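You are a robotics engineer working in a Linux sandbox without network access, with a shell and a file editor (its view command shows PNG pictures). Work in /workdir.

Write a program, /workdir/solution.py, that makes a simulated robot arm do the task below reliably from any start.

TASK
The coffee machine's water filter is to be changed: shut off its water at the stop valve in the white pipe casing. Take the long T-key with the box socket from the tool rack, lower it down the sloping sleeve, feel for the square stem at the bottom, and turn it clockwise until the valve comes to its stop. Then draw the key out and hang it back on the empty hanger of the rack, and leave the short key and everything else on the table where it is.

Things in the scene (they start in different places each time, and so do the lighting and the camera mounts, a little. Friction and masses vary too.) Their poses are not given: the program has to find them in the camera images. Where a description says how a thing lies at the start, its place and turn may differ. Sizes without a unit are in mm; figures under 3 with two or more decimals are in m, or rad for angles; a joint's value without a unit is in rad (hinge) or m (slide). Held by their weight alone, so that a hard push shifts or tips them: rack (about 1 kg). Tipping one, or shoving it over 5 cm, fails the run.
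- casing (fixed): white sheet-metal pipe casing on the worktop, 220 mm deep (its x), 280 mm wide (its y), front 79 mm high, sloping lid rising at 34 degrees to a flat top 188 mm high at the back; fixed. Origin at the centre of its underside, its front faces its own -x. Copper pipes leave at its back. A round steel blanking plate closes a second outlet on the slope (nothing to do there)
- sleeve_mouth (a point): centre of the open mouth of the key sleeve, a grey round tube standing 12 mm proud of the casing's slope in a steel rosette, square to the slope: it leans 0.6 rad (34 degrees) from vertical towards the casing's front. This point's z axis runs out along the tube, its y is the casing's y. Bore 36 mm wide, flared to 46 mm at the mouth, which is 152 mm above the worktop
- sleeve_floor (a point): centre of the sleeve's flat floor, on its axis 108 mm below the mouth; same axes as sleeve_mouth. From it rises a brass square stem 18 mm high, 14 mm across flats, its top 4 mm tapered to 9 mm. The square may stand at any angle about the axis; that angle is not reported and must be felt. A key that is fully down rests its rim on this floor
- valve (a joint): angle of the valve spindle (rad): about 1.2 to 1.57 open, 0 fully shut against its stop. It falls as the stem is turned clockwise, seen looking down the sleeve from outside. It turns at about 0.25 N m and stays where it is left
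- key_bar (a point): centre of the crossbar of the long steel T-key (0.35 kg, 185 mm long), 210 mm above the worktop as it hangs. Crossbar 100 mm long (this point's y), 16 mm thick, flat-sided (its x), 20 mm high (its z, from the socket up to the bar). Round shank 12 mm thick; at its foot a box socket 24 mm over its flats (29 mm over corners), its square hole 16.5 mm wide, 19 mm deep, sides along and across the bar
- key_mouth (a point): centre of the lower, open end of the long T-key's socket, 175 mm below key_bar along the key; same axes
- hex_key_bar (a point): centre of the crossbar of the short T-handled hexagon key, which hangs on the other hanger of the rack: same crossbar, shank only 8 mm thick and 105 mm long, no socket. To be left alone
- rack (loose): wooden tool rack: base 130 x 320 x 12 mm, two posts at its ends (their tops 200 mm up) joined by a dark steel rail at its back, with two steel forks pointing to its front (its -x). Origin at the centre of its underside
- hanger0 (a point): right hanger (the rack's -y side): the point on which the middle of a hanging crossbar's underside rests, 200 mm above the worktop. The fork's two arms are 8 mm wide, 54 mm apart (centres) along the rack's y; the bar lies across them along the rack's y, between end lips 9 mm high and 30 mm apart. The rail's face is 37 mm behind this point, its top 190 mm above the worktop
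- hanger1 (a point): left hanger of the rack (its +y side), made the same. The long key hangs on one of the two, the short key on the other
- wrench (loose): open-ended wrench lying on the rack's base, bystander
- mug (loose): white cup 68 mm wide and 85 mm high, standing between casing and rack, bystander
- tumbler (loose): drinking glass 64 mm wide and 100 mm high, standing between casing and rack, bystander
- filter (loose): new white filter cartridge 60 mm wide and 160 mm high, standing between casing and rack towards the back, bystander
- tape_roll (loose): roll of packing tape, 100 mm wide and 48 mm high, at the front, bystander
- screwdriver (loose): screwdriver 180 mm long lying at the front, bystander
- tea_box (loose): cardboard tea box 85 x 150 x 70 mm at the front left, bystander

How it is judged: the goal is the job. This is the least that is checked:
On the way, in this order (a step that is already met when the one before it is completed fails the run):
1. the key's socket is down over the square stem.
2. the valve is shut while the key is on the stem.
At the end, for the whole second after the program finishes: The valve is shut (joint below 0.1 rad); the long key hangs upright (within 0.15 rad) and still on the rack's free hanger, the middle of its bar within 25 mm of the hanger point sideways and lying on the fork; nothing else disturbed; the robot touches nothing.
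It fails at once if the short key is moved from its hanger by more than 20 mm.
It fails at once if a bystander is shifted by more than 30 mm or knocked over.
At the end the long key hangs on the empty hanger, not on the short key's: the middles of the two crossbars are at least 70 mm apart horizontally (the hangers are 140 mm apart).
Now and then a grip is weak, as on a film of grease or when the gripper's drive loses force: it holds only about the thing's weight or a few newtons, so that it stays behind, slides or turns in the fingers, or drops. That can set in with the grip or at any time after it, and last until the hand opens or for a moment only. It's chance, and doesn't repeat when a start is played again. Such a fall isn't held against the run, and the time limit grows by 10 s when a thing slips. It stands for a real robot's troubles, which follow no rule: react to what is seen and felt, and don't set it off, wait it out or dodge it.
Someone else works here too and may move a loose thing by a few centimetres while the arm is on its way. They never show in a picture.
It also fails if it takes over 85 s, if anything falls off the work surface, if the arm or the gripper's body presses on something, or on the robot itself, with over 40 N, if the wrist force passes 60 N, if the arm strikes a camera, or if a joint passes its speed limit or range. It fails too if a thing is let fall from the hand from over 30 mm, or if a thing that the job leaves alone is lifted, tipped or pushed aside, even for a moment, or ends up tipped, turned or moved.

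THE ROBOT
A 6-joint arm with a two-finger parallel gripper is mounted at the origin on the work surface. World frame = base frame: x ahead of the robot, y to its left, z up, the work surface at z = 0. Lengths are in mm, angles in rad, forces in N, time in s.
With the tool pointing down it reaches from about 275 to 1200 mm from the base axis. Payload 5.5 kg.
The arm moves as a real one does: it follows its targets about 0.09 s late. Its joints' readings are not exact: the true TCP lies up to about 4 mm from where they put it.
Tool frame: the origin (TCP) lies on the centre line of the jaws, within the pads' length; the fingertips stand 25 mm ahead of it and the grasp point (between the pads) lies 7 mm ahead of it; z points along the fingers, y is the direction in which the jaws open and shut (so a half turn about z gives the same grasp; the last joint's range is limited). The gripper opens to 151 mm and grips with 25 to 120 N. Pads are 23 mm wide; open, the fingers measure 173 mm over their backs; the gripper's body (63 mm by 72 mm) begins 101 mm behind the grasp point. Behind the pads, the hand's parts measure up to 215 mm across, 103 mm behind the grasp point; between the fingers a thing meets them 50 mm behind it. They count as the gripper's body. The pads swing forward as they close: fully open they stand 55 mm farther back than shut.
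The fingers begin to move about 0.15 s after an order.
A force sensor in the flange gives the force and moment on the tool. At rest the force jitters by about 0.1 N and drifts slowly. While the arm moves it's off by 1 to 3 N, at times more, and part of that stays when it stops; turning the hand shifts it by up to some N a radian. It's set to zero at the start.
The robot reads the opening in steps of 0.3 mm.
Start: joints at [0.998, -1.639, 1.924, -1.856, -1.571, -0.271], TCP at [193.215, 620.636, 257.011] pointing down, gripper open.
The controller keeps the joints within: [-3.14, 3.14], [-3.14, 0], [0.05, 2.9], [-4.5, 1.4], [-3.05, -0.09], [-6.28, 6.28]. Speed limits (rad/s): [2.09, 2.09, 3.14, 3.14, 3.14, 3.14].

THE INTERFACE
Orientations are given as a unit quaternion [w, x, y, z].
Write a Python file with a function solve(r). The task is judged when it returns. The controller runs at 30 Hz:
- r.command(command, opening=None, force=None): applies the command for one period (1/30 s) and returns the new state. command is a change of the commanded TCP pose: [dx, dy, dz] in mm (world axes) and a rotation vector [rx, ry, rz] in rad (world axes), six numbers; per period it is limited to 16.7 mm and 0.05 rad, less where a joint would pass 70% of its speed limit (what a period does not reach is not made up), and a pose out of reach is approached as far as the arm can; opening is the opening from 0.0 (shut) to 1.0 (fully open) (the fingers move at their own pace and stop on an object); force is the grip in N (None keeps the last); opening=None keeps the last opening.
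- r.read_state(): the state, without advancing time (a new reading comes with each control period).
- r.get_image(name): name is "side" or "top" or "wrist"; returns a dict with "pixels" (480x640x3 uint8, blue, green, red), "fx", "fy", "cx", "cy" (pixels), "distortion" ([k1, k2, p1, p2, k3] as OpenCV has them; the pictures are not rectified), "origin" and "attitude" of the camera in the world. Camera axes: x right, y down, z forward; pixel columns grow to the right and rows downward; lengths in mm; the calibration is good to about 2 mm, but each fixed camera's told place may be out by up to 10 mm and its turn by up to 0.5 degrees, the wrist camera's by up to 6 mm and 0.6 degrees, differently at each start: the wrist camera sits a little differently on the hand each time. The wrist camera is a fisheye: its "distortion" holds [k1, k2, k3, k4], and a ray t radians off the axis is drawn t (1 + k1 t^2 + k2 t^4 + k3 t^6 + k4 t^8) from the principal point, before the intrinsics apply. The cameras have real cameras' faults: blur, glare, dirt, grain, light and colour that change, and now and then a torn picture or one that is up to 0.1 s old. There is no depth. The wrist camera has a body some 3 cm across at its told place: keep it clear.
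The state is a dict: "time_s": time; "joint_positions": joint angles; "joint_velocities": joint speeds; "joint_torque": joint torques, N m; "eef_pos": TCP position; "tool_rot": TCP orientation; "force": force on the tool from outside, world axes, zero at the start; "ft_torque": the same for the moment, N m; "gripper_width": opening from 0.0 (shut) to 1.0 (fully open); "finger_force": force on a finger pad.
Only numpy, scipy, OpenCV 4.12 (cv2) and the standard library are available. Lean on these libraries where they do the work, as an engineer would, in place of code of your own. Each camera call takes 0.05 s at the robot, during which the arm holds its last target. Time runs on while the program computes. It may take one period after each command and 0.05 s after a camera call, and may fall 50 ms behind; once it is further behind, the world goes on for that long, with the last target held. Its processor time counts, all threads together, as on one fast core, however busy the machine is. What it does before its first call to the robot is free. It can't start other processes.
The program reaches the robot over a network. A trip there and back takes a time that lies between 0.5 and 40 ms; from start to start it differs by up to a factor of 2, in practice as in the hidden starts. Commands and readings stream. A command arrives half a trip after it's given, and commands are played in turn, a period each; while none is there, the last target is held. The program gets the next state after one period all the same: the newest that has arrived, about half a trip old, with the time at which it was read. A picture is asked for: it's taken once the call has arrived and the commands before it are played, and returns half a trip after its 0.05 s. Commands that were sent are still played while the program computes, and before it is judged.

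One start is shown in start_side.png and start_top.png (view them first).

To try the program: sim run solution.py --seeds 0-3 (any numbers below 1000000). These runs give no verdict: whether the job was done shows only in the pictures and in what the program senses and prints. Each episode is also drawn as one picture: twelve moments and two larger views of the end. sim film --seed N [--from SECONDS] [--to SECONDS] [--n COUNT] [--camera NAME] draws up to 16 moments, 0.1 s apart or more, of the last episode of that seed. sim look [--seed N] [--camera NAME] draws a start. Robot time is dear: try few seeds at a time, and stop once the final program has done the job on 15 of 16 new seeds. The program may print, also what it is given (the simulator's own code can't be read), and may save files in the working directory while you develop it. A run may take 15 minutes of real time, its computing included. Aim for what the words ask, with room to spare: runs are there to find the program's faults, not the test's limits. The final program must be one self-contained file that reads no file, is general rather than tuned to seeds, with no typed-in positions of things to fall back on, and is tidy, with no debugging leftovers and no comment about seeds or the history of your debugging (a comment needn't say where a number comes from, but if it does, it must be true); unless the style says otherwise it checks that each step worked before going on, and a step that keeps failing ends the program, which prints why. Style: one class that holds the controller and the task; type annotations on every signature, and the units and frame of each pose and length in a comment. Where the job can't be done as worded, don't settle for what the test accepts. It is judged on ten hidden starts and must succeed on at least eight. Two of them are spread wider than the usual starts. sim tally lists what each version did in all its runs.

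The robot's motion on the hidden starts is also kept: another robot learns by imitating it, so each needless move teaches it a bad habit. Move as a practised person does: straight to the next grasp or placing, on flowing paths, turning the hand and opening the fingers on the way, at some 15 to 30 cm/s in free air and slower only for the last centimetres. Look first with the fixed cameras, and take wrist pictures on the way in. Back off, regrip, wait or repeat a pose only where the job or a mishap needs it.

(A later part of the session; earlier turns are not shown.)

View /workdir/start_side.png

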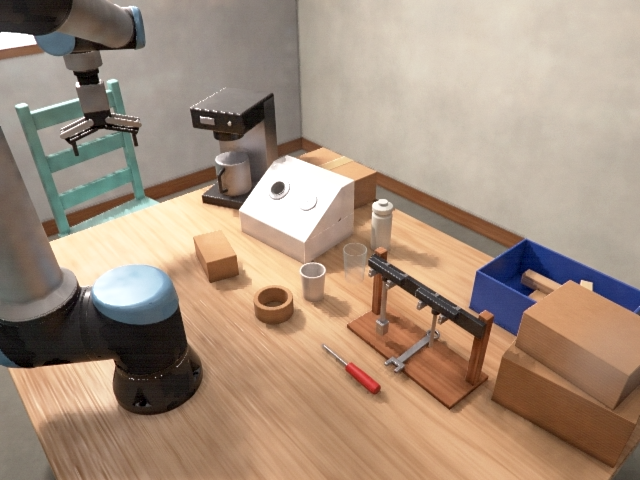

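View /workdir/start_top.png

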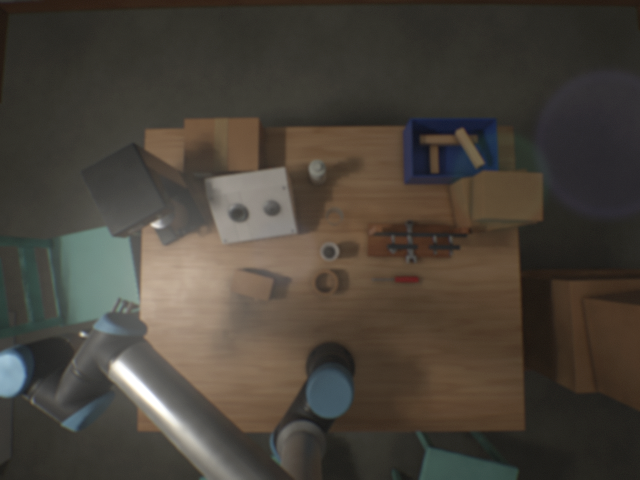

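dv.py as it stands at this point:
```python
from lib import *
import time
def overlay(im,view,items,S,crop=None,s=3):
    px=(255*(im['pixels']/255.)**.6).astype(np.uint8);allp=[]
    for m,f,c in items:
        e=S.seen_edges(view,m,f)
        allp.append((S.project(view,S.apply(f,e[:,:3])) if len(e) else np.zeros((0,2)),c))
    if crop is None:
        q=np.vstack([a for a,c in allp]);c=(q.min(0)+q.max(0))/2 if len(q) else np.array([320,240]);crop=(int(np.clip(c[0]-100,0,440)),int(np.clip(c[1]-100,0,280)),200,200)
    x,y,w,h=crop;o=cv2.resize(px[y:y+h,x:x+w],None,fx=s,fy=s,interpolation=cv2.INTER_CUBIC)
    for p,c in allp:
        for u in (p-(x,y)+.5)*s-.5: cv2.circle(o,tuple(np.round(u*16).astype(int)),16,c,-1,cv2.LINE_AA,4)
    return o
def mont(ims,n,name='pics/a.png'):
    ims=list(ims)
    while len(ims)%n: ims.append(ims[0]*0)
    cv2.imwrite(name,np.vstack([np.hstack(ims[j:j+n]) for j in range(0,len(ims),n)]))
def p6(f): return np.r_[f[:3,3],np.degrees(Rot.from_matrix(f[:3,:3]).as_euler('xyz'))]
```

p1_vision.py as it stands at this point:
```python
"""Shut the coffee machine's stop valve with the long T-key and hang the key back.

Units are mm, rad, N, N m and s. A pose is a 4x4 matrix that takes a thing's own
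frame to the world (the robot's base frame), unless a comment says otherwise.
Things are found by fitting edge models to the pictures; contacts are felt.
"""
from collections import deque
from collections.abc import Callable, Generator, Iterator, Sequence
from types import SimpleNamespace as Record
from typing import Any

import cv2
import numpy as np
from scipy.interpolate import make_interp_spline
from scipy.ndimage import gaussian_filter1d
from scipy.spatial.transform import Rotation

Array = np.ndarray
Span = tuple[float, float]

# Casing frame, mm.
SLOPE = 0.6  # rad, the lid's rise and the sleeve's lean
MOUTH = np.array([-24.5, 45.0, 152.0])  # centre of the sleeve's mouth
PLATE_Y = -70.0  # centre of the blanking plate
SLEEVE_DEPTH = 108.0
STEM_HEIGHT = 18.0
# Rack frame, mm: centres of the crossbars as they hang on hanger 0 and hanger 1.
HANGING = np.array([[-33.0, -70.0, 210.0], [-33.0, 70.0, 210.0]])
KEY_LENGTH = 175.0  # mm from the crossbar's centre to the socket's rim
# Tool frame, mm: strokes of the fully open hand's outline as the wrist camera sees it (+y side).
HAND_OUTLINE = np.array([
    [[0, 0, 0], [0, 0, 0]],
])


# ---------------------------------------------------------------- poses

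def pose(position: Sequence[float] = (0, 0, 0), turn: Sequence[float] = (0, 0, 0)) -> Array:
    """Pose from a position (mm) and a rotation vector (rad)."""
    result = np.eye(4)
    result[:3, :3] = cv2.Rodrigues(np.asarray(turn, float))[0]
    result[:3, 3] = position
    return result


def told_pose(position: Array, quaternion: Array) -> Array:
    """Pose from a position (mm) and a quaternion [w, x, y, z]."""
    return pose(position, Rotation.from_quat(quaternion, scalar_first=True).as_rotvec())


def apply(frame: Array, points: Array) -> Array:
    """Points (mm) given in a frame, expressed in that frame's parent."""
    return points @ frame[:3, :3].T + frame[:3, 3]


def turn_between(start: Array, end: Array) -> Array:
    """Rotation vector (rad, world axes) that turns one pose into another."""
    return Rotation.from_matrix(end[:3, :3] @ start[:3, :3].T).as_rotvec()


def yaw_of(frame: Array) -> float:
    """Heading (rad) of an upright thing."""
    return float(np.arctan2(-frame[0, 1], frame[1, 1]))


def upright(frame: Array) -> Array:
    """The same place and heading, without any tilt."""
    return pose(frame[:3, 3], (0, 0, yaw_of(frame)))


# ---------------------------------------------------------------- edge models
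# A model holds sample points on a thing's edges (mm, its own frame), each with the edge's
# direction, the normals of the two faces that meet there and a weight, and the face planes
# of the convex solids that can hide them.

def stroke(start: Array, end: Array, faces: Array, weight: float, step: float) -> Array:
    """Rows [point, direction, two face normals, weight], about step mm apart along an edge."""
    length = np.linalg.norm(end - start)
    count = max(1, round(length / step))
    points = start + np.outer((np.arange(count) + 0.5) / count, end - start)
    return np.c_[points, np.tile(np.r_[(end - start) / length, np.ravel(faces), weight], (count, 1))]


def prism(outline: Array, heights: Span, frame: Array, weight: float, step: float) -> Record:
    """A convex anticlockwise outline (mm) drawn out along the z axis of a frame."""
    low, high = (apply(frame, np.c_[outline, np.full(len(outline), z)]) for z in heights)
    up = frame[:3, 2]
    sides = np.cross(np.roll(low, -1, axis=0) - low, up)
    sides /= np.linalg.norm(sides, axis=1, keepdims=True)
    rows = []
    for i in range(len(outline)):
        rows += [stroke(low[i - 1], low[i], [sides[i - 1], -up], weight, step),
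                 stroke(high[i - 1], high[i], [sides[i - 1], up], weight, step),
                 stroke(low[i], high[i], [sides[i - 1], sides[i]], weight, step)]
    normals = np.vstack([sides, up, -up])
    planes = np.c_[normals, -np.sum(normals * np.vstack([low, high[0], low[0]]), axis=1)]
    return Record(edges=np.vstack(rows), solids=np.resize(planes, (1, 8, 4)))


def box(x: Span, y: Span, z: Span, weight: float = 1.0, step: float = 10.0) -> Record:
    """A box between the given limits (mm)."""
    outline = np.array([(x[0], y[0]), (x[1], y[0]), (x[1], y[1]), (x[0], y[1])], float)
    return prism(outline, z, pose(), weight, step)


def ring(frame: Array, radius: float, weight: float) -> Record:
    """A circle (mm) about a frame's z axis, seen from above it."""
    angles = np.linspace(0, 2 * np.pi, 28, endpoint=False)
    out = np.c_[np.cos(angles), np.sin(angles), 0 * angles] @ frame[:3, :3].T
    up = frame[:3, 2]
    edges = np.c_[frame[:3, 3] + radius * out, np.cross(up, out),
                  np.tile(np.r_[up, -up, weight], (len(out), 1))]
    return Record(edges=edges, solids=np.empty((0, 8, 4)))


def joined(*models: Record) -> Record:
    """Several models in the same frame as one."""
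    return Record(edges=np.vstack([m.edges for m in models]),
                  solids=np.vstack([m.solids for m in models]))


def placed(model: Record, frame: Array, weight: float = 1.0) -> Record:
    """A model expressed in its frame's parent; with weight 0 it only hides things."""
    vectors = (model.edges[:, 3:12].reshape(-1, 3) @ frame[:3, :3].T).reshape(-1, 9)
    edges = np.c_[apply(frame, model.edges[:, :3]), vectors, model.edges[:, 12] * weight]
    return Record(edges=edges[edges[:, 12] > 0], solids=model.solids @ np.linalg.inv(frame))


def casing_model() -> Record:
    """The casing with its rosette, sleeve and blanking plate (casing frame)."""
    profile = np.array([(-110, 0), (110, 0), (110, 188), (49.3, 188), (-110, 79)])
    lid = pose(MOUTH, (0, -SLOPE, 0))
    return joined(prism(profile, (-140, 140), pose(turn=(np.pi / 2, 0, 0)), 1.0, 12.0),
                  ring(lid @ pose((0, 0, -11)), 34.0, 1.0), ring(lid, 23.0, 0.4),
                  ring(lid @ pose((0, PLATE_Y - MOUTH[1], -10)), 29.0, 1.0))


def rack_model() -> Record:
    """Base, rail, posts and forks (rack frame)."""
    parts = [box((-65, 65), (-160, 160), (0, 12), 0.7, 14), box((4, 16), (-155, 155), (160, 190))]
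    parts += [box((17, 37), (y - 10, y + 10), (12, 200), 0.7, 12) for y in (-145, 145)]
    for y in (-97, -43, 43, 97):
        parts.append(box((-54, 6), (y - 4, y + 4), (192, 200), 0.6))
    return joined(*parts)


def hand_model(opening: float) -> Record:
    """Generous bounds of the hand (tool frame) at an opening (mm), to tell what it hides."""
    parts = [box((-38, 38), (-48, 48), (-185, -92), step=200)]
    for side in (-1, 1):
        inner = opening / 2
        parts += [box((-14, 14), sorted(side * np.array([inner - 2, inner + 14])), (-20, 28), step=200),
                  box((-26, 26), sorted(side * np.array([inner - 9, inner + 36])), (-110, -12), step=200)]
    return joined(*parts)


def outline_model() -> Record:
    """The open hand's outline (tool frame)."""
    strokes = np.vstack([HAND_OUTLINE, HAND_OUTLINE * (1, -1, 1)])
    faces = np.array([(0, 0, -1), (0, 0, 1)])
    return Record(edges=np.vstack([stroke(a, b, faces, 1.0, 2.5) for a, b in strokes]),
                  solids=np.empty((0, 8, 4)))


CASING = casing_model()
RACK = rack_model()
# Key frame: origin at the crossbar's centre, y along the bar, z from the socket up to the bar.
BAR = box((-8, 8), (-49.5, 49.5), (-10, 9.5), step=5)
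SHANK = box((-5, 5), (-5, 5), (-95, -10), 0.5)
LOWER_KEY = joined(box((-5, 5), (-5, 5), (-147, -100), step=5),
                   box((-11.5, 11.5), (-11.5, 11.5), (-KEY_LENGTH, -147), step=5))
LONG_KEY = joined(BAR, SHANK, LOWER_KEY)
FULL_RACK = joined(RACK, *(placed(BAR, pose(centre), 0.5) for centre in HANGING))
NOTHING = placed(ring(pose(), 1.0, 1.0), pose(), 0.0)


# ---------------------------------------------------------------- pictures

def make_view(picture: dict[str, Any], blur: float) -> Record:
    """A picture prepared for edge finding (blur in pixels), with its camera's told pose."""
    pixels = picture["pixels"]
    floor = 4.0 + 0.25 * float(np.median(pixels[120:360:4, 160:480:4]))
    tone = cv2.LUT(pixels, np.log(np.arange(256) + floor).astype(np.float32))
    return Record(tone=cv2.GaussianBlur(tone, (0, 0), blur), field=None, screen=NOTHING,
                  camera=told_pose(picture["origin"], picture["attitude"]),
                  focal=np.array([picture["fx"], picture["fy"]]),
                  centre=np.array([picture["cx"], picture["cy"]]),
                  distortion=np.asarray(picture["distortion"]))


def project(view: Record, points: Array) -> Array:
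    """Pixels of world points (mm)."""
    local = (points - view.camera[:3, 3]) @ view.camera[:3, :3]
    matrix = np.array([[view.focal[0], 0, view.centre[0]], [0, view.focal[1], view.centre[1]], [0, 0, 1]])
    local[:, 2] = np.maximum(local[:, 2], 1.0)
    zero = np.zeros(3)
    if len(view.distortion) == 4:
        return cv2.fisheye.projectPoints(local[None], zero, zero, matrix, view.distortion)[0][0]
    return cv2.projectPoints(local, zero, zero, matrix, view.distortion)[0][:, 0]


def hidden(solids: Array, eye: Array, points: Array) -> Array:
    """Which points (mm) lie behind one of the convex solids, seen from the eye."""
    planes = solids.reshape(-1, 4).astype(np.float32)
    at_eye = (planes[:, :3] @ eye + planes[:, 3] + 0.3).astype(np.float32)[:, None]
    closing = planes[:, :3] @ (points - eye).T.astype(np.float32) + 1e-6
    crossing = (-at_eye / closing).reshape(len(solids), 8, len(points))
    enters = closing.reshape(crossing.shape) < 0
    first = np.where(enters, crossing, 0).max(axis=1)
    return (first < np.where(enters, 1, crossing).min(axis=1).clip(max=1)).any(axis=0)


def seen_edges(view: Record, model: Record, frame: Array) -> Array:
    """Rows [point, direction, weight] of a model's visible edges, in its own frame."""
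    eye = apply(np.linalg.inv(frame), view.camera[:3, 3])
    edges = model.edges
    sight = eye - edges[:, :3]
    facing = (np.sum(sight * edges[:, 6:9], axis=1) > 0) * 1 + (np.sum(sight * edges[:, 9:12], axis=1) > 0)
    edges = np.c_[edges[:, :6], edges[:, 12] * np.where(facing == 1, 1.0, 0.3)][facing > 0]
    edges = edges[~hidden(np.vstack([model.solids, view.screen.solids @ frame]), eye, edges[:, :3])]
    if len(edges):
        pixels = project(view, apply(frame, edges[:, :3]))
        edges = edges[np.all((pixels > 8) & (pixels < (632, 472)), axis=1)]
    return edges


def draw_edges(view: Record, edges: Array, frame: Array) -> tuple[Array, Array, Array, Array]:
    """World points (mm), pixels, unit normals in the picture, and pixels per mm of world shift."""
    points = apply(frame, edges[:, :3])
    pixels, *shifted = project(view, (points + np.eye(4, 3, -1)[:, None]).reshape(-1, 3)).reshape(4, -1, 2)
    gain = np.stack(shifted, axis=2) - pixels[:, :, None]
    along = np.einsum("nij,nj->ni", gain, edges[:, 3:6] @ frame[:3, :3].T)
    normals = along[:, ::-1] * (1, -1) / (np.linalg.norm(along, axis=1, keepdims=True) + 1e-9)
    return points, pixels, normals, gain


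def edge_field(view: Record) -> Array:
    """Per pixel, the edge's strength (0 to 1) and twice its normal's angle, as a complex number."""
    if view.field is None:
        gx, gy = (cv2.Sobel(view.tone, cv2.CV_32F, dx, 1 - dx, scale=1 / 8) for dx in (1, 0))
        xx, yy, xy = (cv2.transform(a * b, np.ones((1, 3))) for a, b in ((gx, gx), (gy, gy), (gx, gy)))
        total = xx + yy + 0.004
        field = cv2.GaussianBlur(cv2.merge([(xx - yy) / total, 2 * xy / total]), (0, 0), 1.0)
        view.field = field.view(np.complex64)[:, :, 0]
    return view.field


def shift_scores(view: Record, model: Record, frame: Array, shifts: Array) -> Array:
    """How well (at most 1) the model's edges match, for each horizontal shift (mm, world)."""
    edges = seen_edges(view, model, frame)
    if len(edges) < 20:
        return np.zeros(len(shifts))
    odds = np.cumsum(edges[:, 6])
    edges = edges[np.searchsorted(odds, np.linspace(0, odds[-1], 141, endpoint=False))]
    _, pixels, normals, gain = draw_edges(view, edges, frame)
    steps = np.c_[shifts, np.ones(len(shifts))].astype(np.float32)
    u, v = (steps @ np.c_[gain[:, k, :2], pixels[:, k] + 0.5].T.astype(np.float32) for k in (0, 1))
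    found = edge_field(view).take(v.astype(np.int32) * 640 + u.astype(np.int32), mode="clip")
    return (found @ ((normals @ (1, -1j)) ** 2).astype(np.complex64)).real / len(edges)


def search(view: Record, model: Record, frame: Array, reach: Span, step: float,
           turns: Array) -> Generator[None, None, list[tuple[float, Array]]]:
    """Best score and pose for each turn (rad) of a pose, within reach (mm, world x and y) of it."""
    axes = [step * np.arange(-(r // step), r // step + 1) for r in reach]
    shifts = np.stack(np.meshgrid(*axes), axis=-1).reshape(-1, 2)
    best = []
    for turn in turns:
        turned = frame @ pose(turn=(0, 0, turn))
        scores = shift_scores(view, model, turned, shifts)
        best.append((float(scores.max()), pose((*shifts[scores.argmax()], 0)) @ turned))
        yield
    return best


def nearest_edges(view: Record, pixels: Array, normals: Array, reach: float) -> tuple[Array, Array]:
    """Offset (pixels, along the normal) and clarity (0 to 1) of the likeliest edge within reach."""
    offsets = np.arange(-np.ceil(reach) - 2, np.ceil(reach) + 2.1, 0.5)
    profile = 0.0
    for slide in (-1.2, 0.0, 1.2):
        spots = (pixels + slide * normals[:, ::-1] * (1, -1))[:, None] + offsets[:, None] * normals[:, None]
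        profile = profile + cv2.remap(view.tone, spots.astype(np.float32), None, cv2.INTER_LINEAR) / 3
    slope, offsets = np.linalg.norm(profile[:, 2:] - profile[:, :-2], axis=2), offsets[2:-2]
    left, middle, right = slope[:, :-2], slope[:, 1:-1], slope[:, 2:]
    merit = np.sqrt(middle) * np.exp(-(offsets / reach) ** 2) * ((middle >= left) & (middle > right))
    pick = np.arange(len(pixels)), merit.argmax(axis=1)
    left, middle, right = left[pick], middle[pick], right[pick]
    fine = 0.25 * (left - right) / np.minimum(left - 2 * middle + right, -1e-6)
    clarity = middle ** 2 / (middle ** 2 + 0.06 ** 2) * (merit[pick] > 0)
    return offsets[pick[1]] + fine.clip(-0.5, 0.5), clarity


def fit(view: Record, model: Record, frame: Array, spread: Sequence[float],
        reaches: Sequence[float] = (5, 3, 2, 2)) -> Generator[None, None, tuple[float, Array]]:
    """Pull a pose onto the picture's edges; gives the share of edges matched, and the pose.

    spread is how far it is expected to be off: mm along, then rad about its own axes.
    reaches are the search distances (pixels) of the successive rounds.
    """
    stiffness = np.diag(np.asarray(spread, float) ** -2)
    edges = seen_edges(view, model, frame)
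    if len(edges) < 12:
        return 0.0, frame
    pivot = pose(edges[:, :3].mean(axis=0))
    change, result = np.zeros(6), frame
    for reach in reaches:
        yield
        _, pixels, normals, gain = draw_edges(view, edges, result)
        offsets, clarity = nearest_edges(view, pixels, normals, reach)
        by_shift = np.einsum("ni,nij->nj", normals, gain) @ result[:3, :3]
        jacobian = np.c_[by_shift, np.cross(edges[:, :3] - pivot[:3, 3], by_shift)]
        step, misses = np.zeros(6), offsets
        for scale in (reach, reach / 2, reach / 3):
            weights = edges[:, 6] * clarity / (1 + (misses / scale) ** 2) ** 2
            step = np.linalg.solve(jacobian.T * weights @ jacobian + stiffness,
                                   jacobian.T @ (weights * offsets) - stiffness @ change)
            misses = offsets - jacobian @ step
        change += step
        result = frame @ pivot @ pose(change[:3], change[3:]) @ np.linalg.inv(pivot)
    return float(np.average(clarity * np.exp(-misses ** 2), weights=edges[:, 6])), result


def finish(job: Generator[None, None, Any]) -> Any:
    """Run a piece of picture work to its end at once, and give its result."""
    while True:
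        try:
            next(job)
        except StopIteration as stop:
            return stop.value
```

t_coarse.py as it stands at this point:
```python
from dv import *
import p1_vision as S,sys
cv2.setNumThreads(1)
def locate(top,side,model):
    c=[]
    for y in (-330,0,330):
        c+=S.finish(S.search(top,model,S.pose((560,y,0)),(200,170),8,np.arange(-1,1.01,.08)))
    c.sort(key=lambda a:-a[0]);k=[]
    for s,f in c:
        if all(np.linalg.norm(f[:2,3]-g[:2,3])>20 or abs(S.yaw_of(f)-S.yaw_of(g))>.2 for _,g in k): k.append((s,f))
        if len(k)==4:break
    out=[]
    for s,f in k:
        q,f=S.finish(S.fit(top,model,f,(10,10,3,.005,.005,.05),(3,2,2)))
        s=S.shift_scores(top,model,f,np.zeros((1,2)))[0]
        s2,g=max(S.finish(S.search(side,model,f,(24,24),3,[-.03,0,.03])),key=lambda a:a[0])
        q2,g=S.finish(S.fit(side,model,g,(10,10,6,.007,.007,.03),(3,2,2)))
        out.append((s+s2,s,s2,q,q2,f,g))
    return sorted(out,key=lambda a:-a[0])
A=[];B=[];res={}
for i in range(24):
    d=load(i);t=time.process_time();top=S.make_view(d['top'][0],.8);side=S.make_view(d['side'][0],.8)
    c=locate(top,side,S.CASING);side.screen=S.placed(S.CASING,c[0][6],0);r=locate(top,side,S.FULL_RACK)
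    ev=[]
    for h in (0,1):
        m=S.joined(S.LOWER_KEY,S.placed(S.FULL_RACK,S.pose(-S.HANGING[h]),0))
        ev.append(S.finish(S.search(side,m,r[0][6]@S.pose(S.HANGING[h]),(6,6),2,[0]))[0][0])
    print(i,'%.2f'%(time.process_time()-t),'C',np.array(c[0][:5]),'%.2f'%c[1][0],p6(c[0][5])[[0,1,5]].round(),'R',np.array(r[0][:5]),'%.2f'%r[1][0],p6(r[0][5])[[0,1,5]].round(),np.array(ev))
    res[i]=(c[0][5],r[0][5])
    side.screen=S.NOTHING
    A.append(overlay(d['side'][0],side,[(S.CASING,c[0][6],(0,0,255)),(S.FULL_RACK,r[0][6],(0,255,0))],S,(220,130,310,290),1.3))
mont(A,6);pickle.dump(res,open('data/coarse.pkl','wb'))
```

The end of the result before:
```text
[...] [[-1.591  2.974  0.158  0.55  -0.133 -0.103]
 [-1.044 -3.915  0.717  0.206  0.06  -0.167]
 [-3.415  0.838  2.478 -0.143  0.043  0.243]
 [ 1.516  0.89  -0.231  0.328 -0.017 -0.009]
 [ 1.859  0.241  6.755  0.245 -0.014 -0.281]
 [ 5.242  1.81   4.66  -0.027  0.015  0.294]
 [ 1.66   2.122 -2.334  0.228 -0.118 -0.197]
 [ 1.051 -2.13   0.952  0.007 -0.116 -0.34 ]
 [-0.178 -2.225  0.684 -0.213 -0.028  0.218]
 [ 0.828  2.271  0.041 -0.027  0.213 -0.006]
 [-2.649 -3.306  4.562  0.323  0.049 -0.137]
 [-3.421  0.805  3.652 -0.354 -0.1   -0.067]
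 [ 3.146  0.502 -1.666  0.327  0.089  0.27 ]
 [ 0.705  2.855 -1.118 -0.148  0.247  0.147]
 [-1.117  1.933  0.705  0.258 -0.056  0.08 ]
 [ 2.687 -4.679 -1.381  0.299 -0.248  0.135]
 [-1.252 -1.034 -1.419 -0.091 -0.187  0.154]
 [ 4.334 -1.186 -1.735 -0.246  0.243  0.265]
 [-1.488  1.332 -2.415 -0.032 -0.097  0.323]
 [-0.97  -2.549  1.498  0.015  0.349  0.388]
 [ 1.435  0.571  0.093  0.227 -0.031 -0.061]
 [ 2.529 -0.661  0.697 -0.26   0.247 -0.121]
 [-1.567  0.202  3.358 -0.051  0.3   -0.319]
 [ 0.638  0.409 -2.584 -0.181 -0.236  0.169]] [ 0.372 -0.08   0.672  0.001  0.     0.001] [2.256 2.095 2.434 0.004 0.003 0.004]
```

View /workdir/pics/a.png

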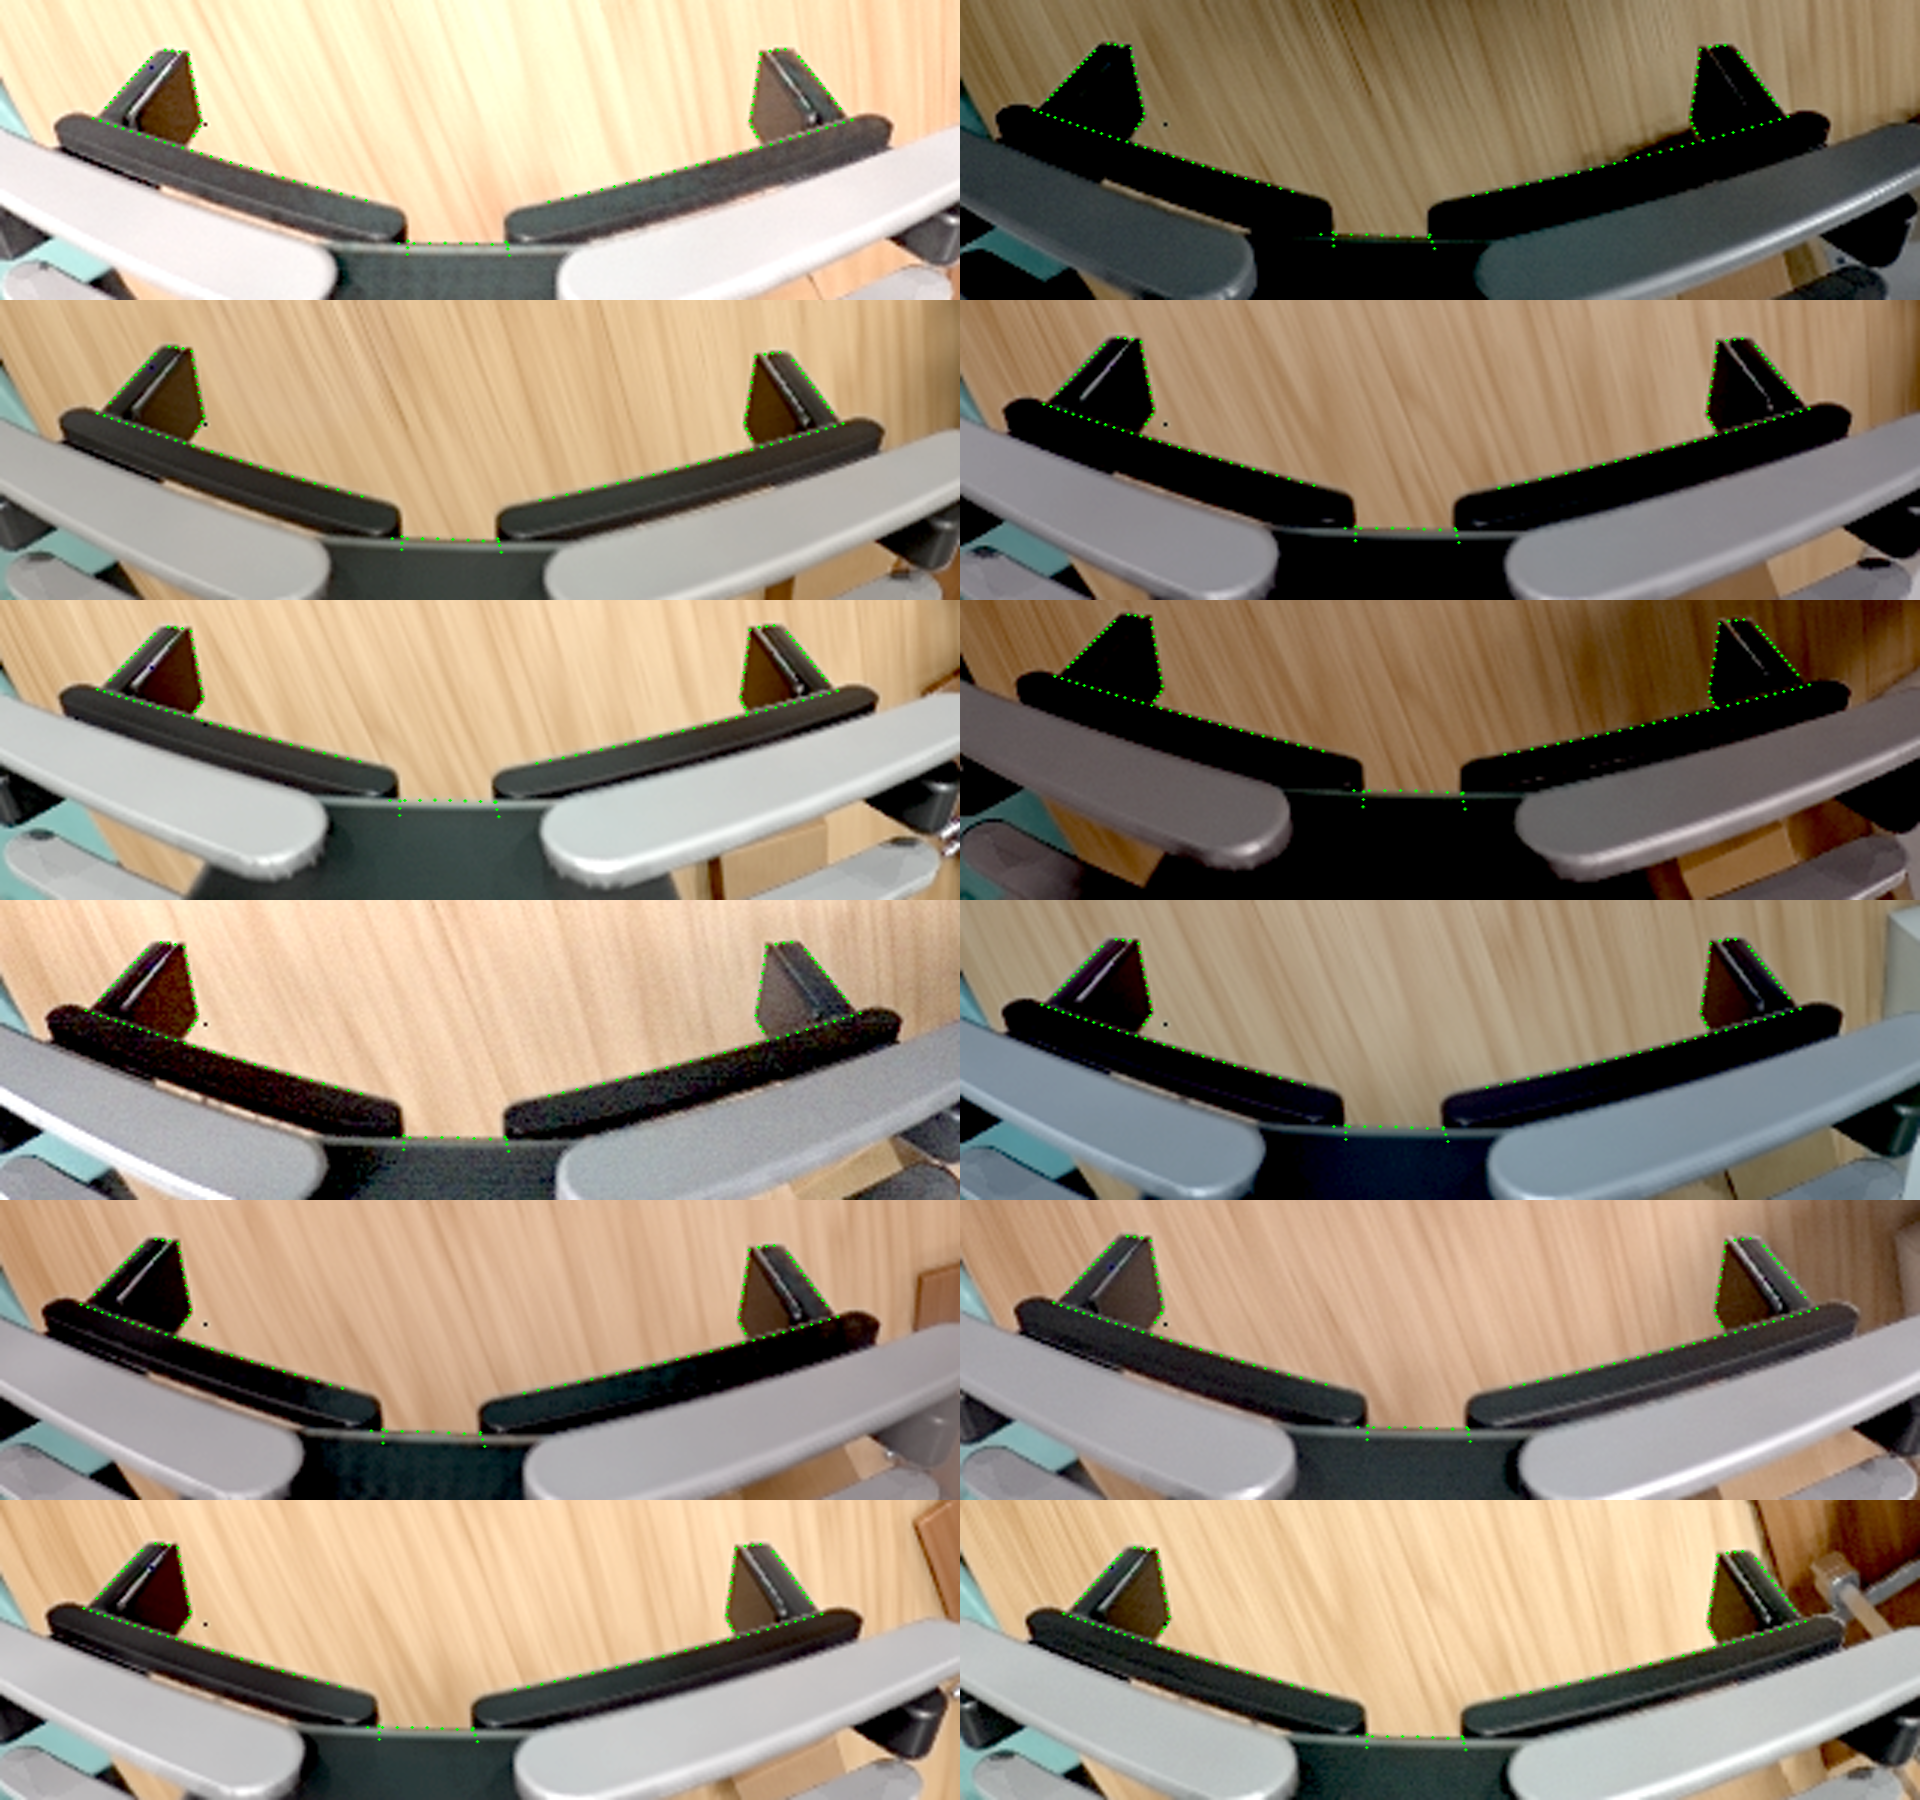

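```bash
cd /workdir; python3 - <<'E'
t=open('p1_vision.py').read()
t=t.replace("""    [[0, 0, 0], [0, 0, 0]],
""","""    [(11.5, 75.2, -34.0), (-11.4, 75.4, -33.9)], [(-11.3, 75.6, -33.9), (-11.4, 75.7, -41.4)],
    [(11.0, 76.6, -34.1), (11.5, 83.1, -34.1)], [(11.5, 84.1, -37.8), (11.4, 84.4, -67.0)],
    [(12.5, 85.4, -72.2), (12.3, 46.3, -84.5)], [(12.3, 46.3, -84.5), (13.1, 14.8, -96.0)],
    [(9.0, 8.3, -100.7), (6.0, 8.7, -99.6)], [(13.7, 8.0, -107.8), (13.9, 0.0, -107.5)],
""")
open('p1_vision.py','w').write(t)
E
cat > t_ex1.py <<'E'
from dv import *
import p1_vision as S
from scipy.optimize import least_squares
d=pickle.load(open('data/ex1_01.pkl','rb'));c0,r0=pickle.load(open('data/coarse.pkl','rb'))[1]
P=[p for p in d['pics'] if p['name']=='wrist']
v=S.make_view(P[0]['im'],.7);T=S.told_pose(P[0]['before']['eef_pos'],P[0]['before']['tool_rot']);C=np.linalg.inv(T)@v.camera;v.camera=C
q,f=max((S.finish(S.fit(v,S.outline_model(),S.pose((x,y,z)),(3,3,3,.005,.005,.005),(5,4,3,2,2))) for x in (-3,0,3) for y in (-4,0,4) for z in (-3,3)),key=lambda a:a[0])
M=np.linalg.inv(f)@C;print(q,p6(f))
A=[];keep=[]
for p in P[1:]:
    v=S.make_view(p['im'],.7);hand=v.camera@np.linalg.inv(C);v.camera=hand@M;v.screen=S.placed(S.hand_model(p['before']['gripper_width']*151),hand,0)
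    o=[];t=time.process_time();s=''
    for m,f0,pt in ((S.CASING,c0,S.MOUTH),(S.FULL_RACK,r0,S.HANGING[1])):
        sc,f=max(S.finish(S.search(v,m,S.upright(f0),(48,48),3,np.arange(-.15,.16,.05))),key=lambda a:a[0])
        q,f=S.finish(S.fit(v,m,f,(5,5,4,.008,.008,.04)));o.append((m,f,(0,255,0)))
        s+=' | %.2f %.2f %s %s'%(sc,q,S.apply(f,pt).round(1),p6(f)[3:].round(1))
    print(p['tag'][:4],hand[:3,3].round(),'%.3f'%(time.process_time()-t),s)
    if p['tag']!='move':A.append(overlay(p['im'],v,o[p['tag']=='rack':][:1],S,None,3))
    if p['tag']=='casing':keep.append((v,o[0][1]))
mont(A,4)
lid=S.pose(S.MOUTH,(0,-S.SLOPE,0))
for v,f in keep:
    for c,r in (((0,0,-11),34),((0,0,0),23),((0,S.PLATE_Y-S.MOUTH[1],-10),29)):
        x=np.array([0,0,r*1.])
        for it in range(4):
            g=lambda x:S.ring(lid@S.pose((c[0]+x[0],c[1]+x[1],c[2])),x[2],1).edges
            e=g(x);ok=~S.hidden(v.screen.solids@f,S.apply(np.linalg.inv(f),v.camera[:3,3]),e[:,:3])
            if ok.sum()<16:break
            _,px,n,_=S.draw_edges(v,e[ok],f);o,cl=S.nearest_edges(v,px,n,3);tg=px+n*o[:,None]
            x=least_squares(lambda x:np.sum((S.project(v,S.apply(f,g(x)[ok,:3]))-tg)*n,1)*cl,x,loss='cauchy',f_scale=.5).x
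        print(x.round(1),ok.sum(),end=' ')
    print()
E
OPENBLAS_NUM_THREADS=1 python3 t_ex1.py
```

View /workdir/pics/a.png

```text
0.7779300673028772 [-0.873 -4.367  0.74   0.128 -0.015 -0.147]
move [215. 589. 267.] 0.030  | 0.65 0.72 [484.5 212.  154.8] [-0.5 -0.2 12. ] | 0.32 0.48 [ 585.  -210.8  210.7] [  0.1   0.  -29.5]
move [292. 473. 304.] 0.027  | 0.58 0.59 [491.3 205.7 156.3] [-0.5 -0.  12.2] | 0.37 0.45 [ 598.5 -221.9  207.2] [ -0.    0.1 -21.8]
move [398. 314. 355.] 0.016  | 0.65 0.67 [489.2 205.5 157.1] [ 0.3  0.1 12.6] | 0.00 0.00 [ 542.5 -234.1  209.2] [  0.    0.  -37.8]
move [449. 237. 379.] 0.020  | 0.67 0.66 [483.2 211.9 155.6] [-0.4  0.2 12.1] | 0.00 0.00 [ 542.5 -234.1  209.2] [  0.    0.  -37.8]
casi [450. 235. 380.] 0.018  | 0.68 0.69 [483.3 212.  155.1] [-0.3  0.2 12.1] | 0.00 0.00 [ 542.5 -234.1  209.2] [  0.    0.  -37.8]
move [455. 219. 379.] 0.016  | 0.72 0.77 [483.4 212.4 155.1] [-0.4  0.2 12.1] | 0.00 0.00 [ 542.5 -234.1  209.2] [  0.    0.  -37.8]
move [479. 143. 374.] 0.017  | 0.70 0.65 [483.7 213.  154.5] [-0.   0.4 12.1] | 0.83 0.00 [ 572.5 -183.1  209.2] [  0.    0.  -37.8]
move [504.  64. 368.] 0.023  | 0.72 0.64 [484.1 213.4 155.4] [-0.   0.3 12. ] | 0.66 0.74 [ 570.7 -204.1  210.1] [ -0.1   0.1 -20.5]
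move [539. -50. 360.] 0.023  | 0.68 0.59 [484.6 214.4 157.6] [ 0.2  0.2 12.1] | 0.60 0.62 [ 579.8 -195.9  210.4] [ -0.2   0.2 -32. ]
move [ 569. -145.  353.] 0.022  | 0.69 0.63 [485.5 215.6 156.9] [ 0.5  0.7 11.9] | 0.56 0.60 [ 582.4 -200.8  208.1] [ -0.1  -0.2 -29.1]
move [ 582. -188.  350.] 0.023  | 0.69 0.68 [484.9 216.9 156.5] [ 0.3  0.7 11.9] | 0.55 0.68 [ 582.3 -200.9  207.5] [  0.   -0.2 -29.5]
rack [ 583. -190.  350.] 0.022  | 0.67 0.70 [484.5 217.3 156.3] [ 0.2  0.7 12. ] | 0.57 0.72 [ 582.3 -200.9  207.9] [  0.   -0.3 -29.5]
rack [ 583. -190.  290.] 0.025  | 0.67 0.66 [485.4 216.1 156.6] [ 0.1  0.6 12. ] | 0.57 0.65 [ 583.2 -200.8  208.6] [ -0.1  -0.2 -29.3]
rack [ 583. -190.  250.] 0.024  | 0.64 0.65 [485.6 216.4 156.1] [ 0.   0.6 12.1] | 0.55 0.59 [ 584.1 -200.8  209.2] [ -0.2  -0.2 -28.9]
rack [ 483. -210.  280.] 0.024  | 0.76 0.72 [485.5 216.8 154.9] [ 0.4  0.3 12.1] | 0.47 0.56 [ 583.8 -200.   206.7] [ -0.1   0.3 -29.4]
rack [ 543. -290.  290.] 0.031  | 0.62 0.71 [486.2 217.2 160.4] [ 0.4  0.2 12. ] | 0.60 0.65 [ 583.6 -197.5  209.4] [  0.    0.1 -29.5]
rack [ 513. -315.  280.] 0.030  | 0.65 0.71 [484.8 215.9 155.8] [-0.1 -0.  12.3] | 0.62 0.74 [ 584.2 -199.5  208.7] [ -0.1   0.1 -29.5]
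move [ 506. -293.  284.] 0.029  | 0.67 0.62 [483.5 219.  154. ] [ 0.1  0.2 12.4] | 0.57 0.60 [ 583.6 -199.   207.8] [  0.   -0.1 -29.1]
move [ 481. -217.  296.] 0.027  | 0.71 0.61 [482.  222.6 154.4] [ 0.1  0.1 12.4] | 0.50 0.45 [ 581.3 -198.6  209.9] [ -0.2   0.4 -29.2]
move [ 446. -109.  314.] 0.026  | 0.62 0.49 [481.7 220.  156.8] [ 0.  -0.2 12.1] | 0.43 0.49 [ 580.4 -200.   209.6] [ -0.1   0.3 -29.1]
move [408.  10. 334.] 0.026  | 0.63 0.60 [483.6 215.4 153.6] [ 0.1 -0.1 12. ] | 0.65 0.68 [ 579.4 -182.6  210.6] [  0.    0.1 -34.9]
move [376. 107. 350.] 0.018  | 0.62 0.66 [483.4 215.2 151.1] [ 0.1 -0.2 12. ] | 0.00 0.00 [ 542.5 -234.1  209.2] [  0.    0.  -37.8]
move [350. 188. 364.] 0.016  | 0.63 0.68 [483.4 220.2 150.7] [ 0.1 -0.2 12.9] | 0.00 0.00 [ 542.5 -234.1  209.2] [  0.    0.  -37.8]
casi [344. 205. 367.] 0.016  | 0.69 0.67 [484.1 213.6 148.7] [-0.2 -0.2 12. ] | 0.00 0.00 [ 542.5 -234.1  209.2] [  0.    0.  -37.8]
casi [377. 212. 317.] 0.018  | 0.66 0.73 [484.6 212.5 149.4] [-0.1 -0.  12.3] | 0.00 0.00 [ 542.5 -234.1  209.2] [  0.    0.  -37.8]
casi [444. 226. 218.] 0.016  | 0.60 0.74 [484.8 212.9 150.8] [-0.3  0.1 12.3] | 0.00 0.00 [ 542.5 -234.1  209.2] [  0.    0.  -37.8]
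casi [444. 226. 218.] 0.030  | 0.55 0.75 [484.3 214.7 149.5] [ 0.   0.2 12.2] | 0.38 0.47 [ 580.2 -197.2  207.5] [ -0.3   0.1 -29.1]
casi [444. 226. 218.] 0.025  | 0.66 0.69 [484.9 216.5 150.9] [ 0.1 -0.  12.1] | 0.71 0.62 [ 579.4 -201.9  209.3] [  0.   -0.  -27.8]
[-0.6  5.3 35.3] 28 [ 3.3  1.4 26.7] 28 [ 0.  0. 29.] 0 
[-1.5  4.  35.2] 28 [ 1.3  3.7 25. ] 28 [ 0.  0. 29.] 0 
[-1.   5.  35.5] 27 [ 1.3  5.4 25.1] 28 [ 0.  0. 29.] 0 
[ 0.  0. 34.] 11 [ 0.  0. 23.] 6 [ 0.  0. 29.] 0 
[ 0.  0. 34.] 14 [ 0.  0. 23.] 13 [ 0.7 -0.4 30.2] 28 
[-1.   3.5 34.8] 20 [ 1.1  3.7 24.7] 22 [-0.2 -0.3 28.8] 28
```

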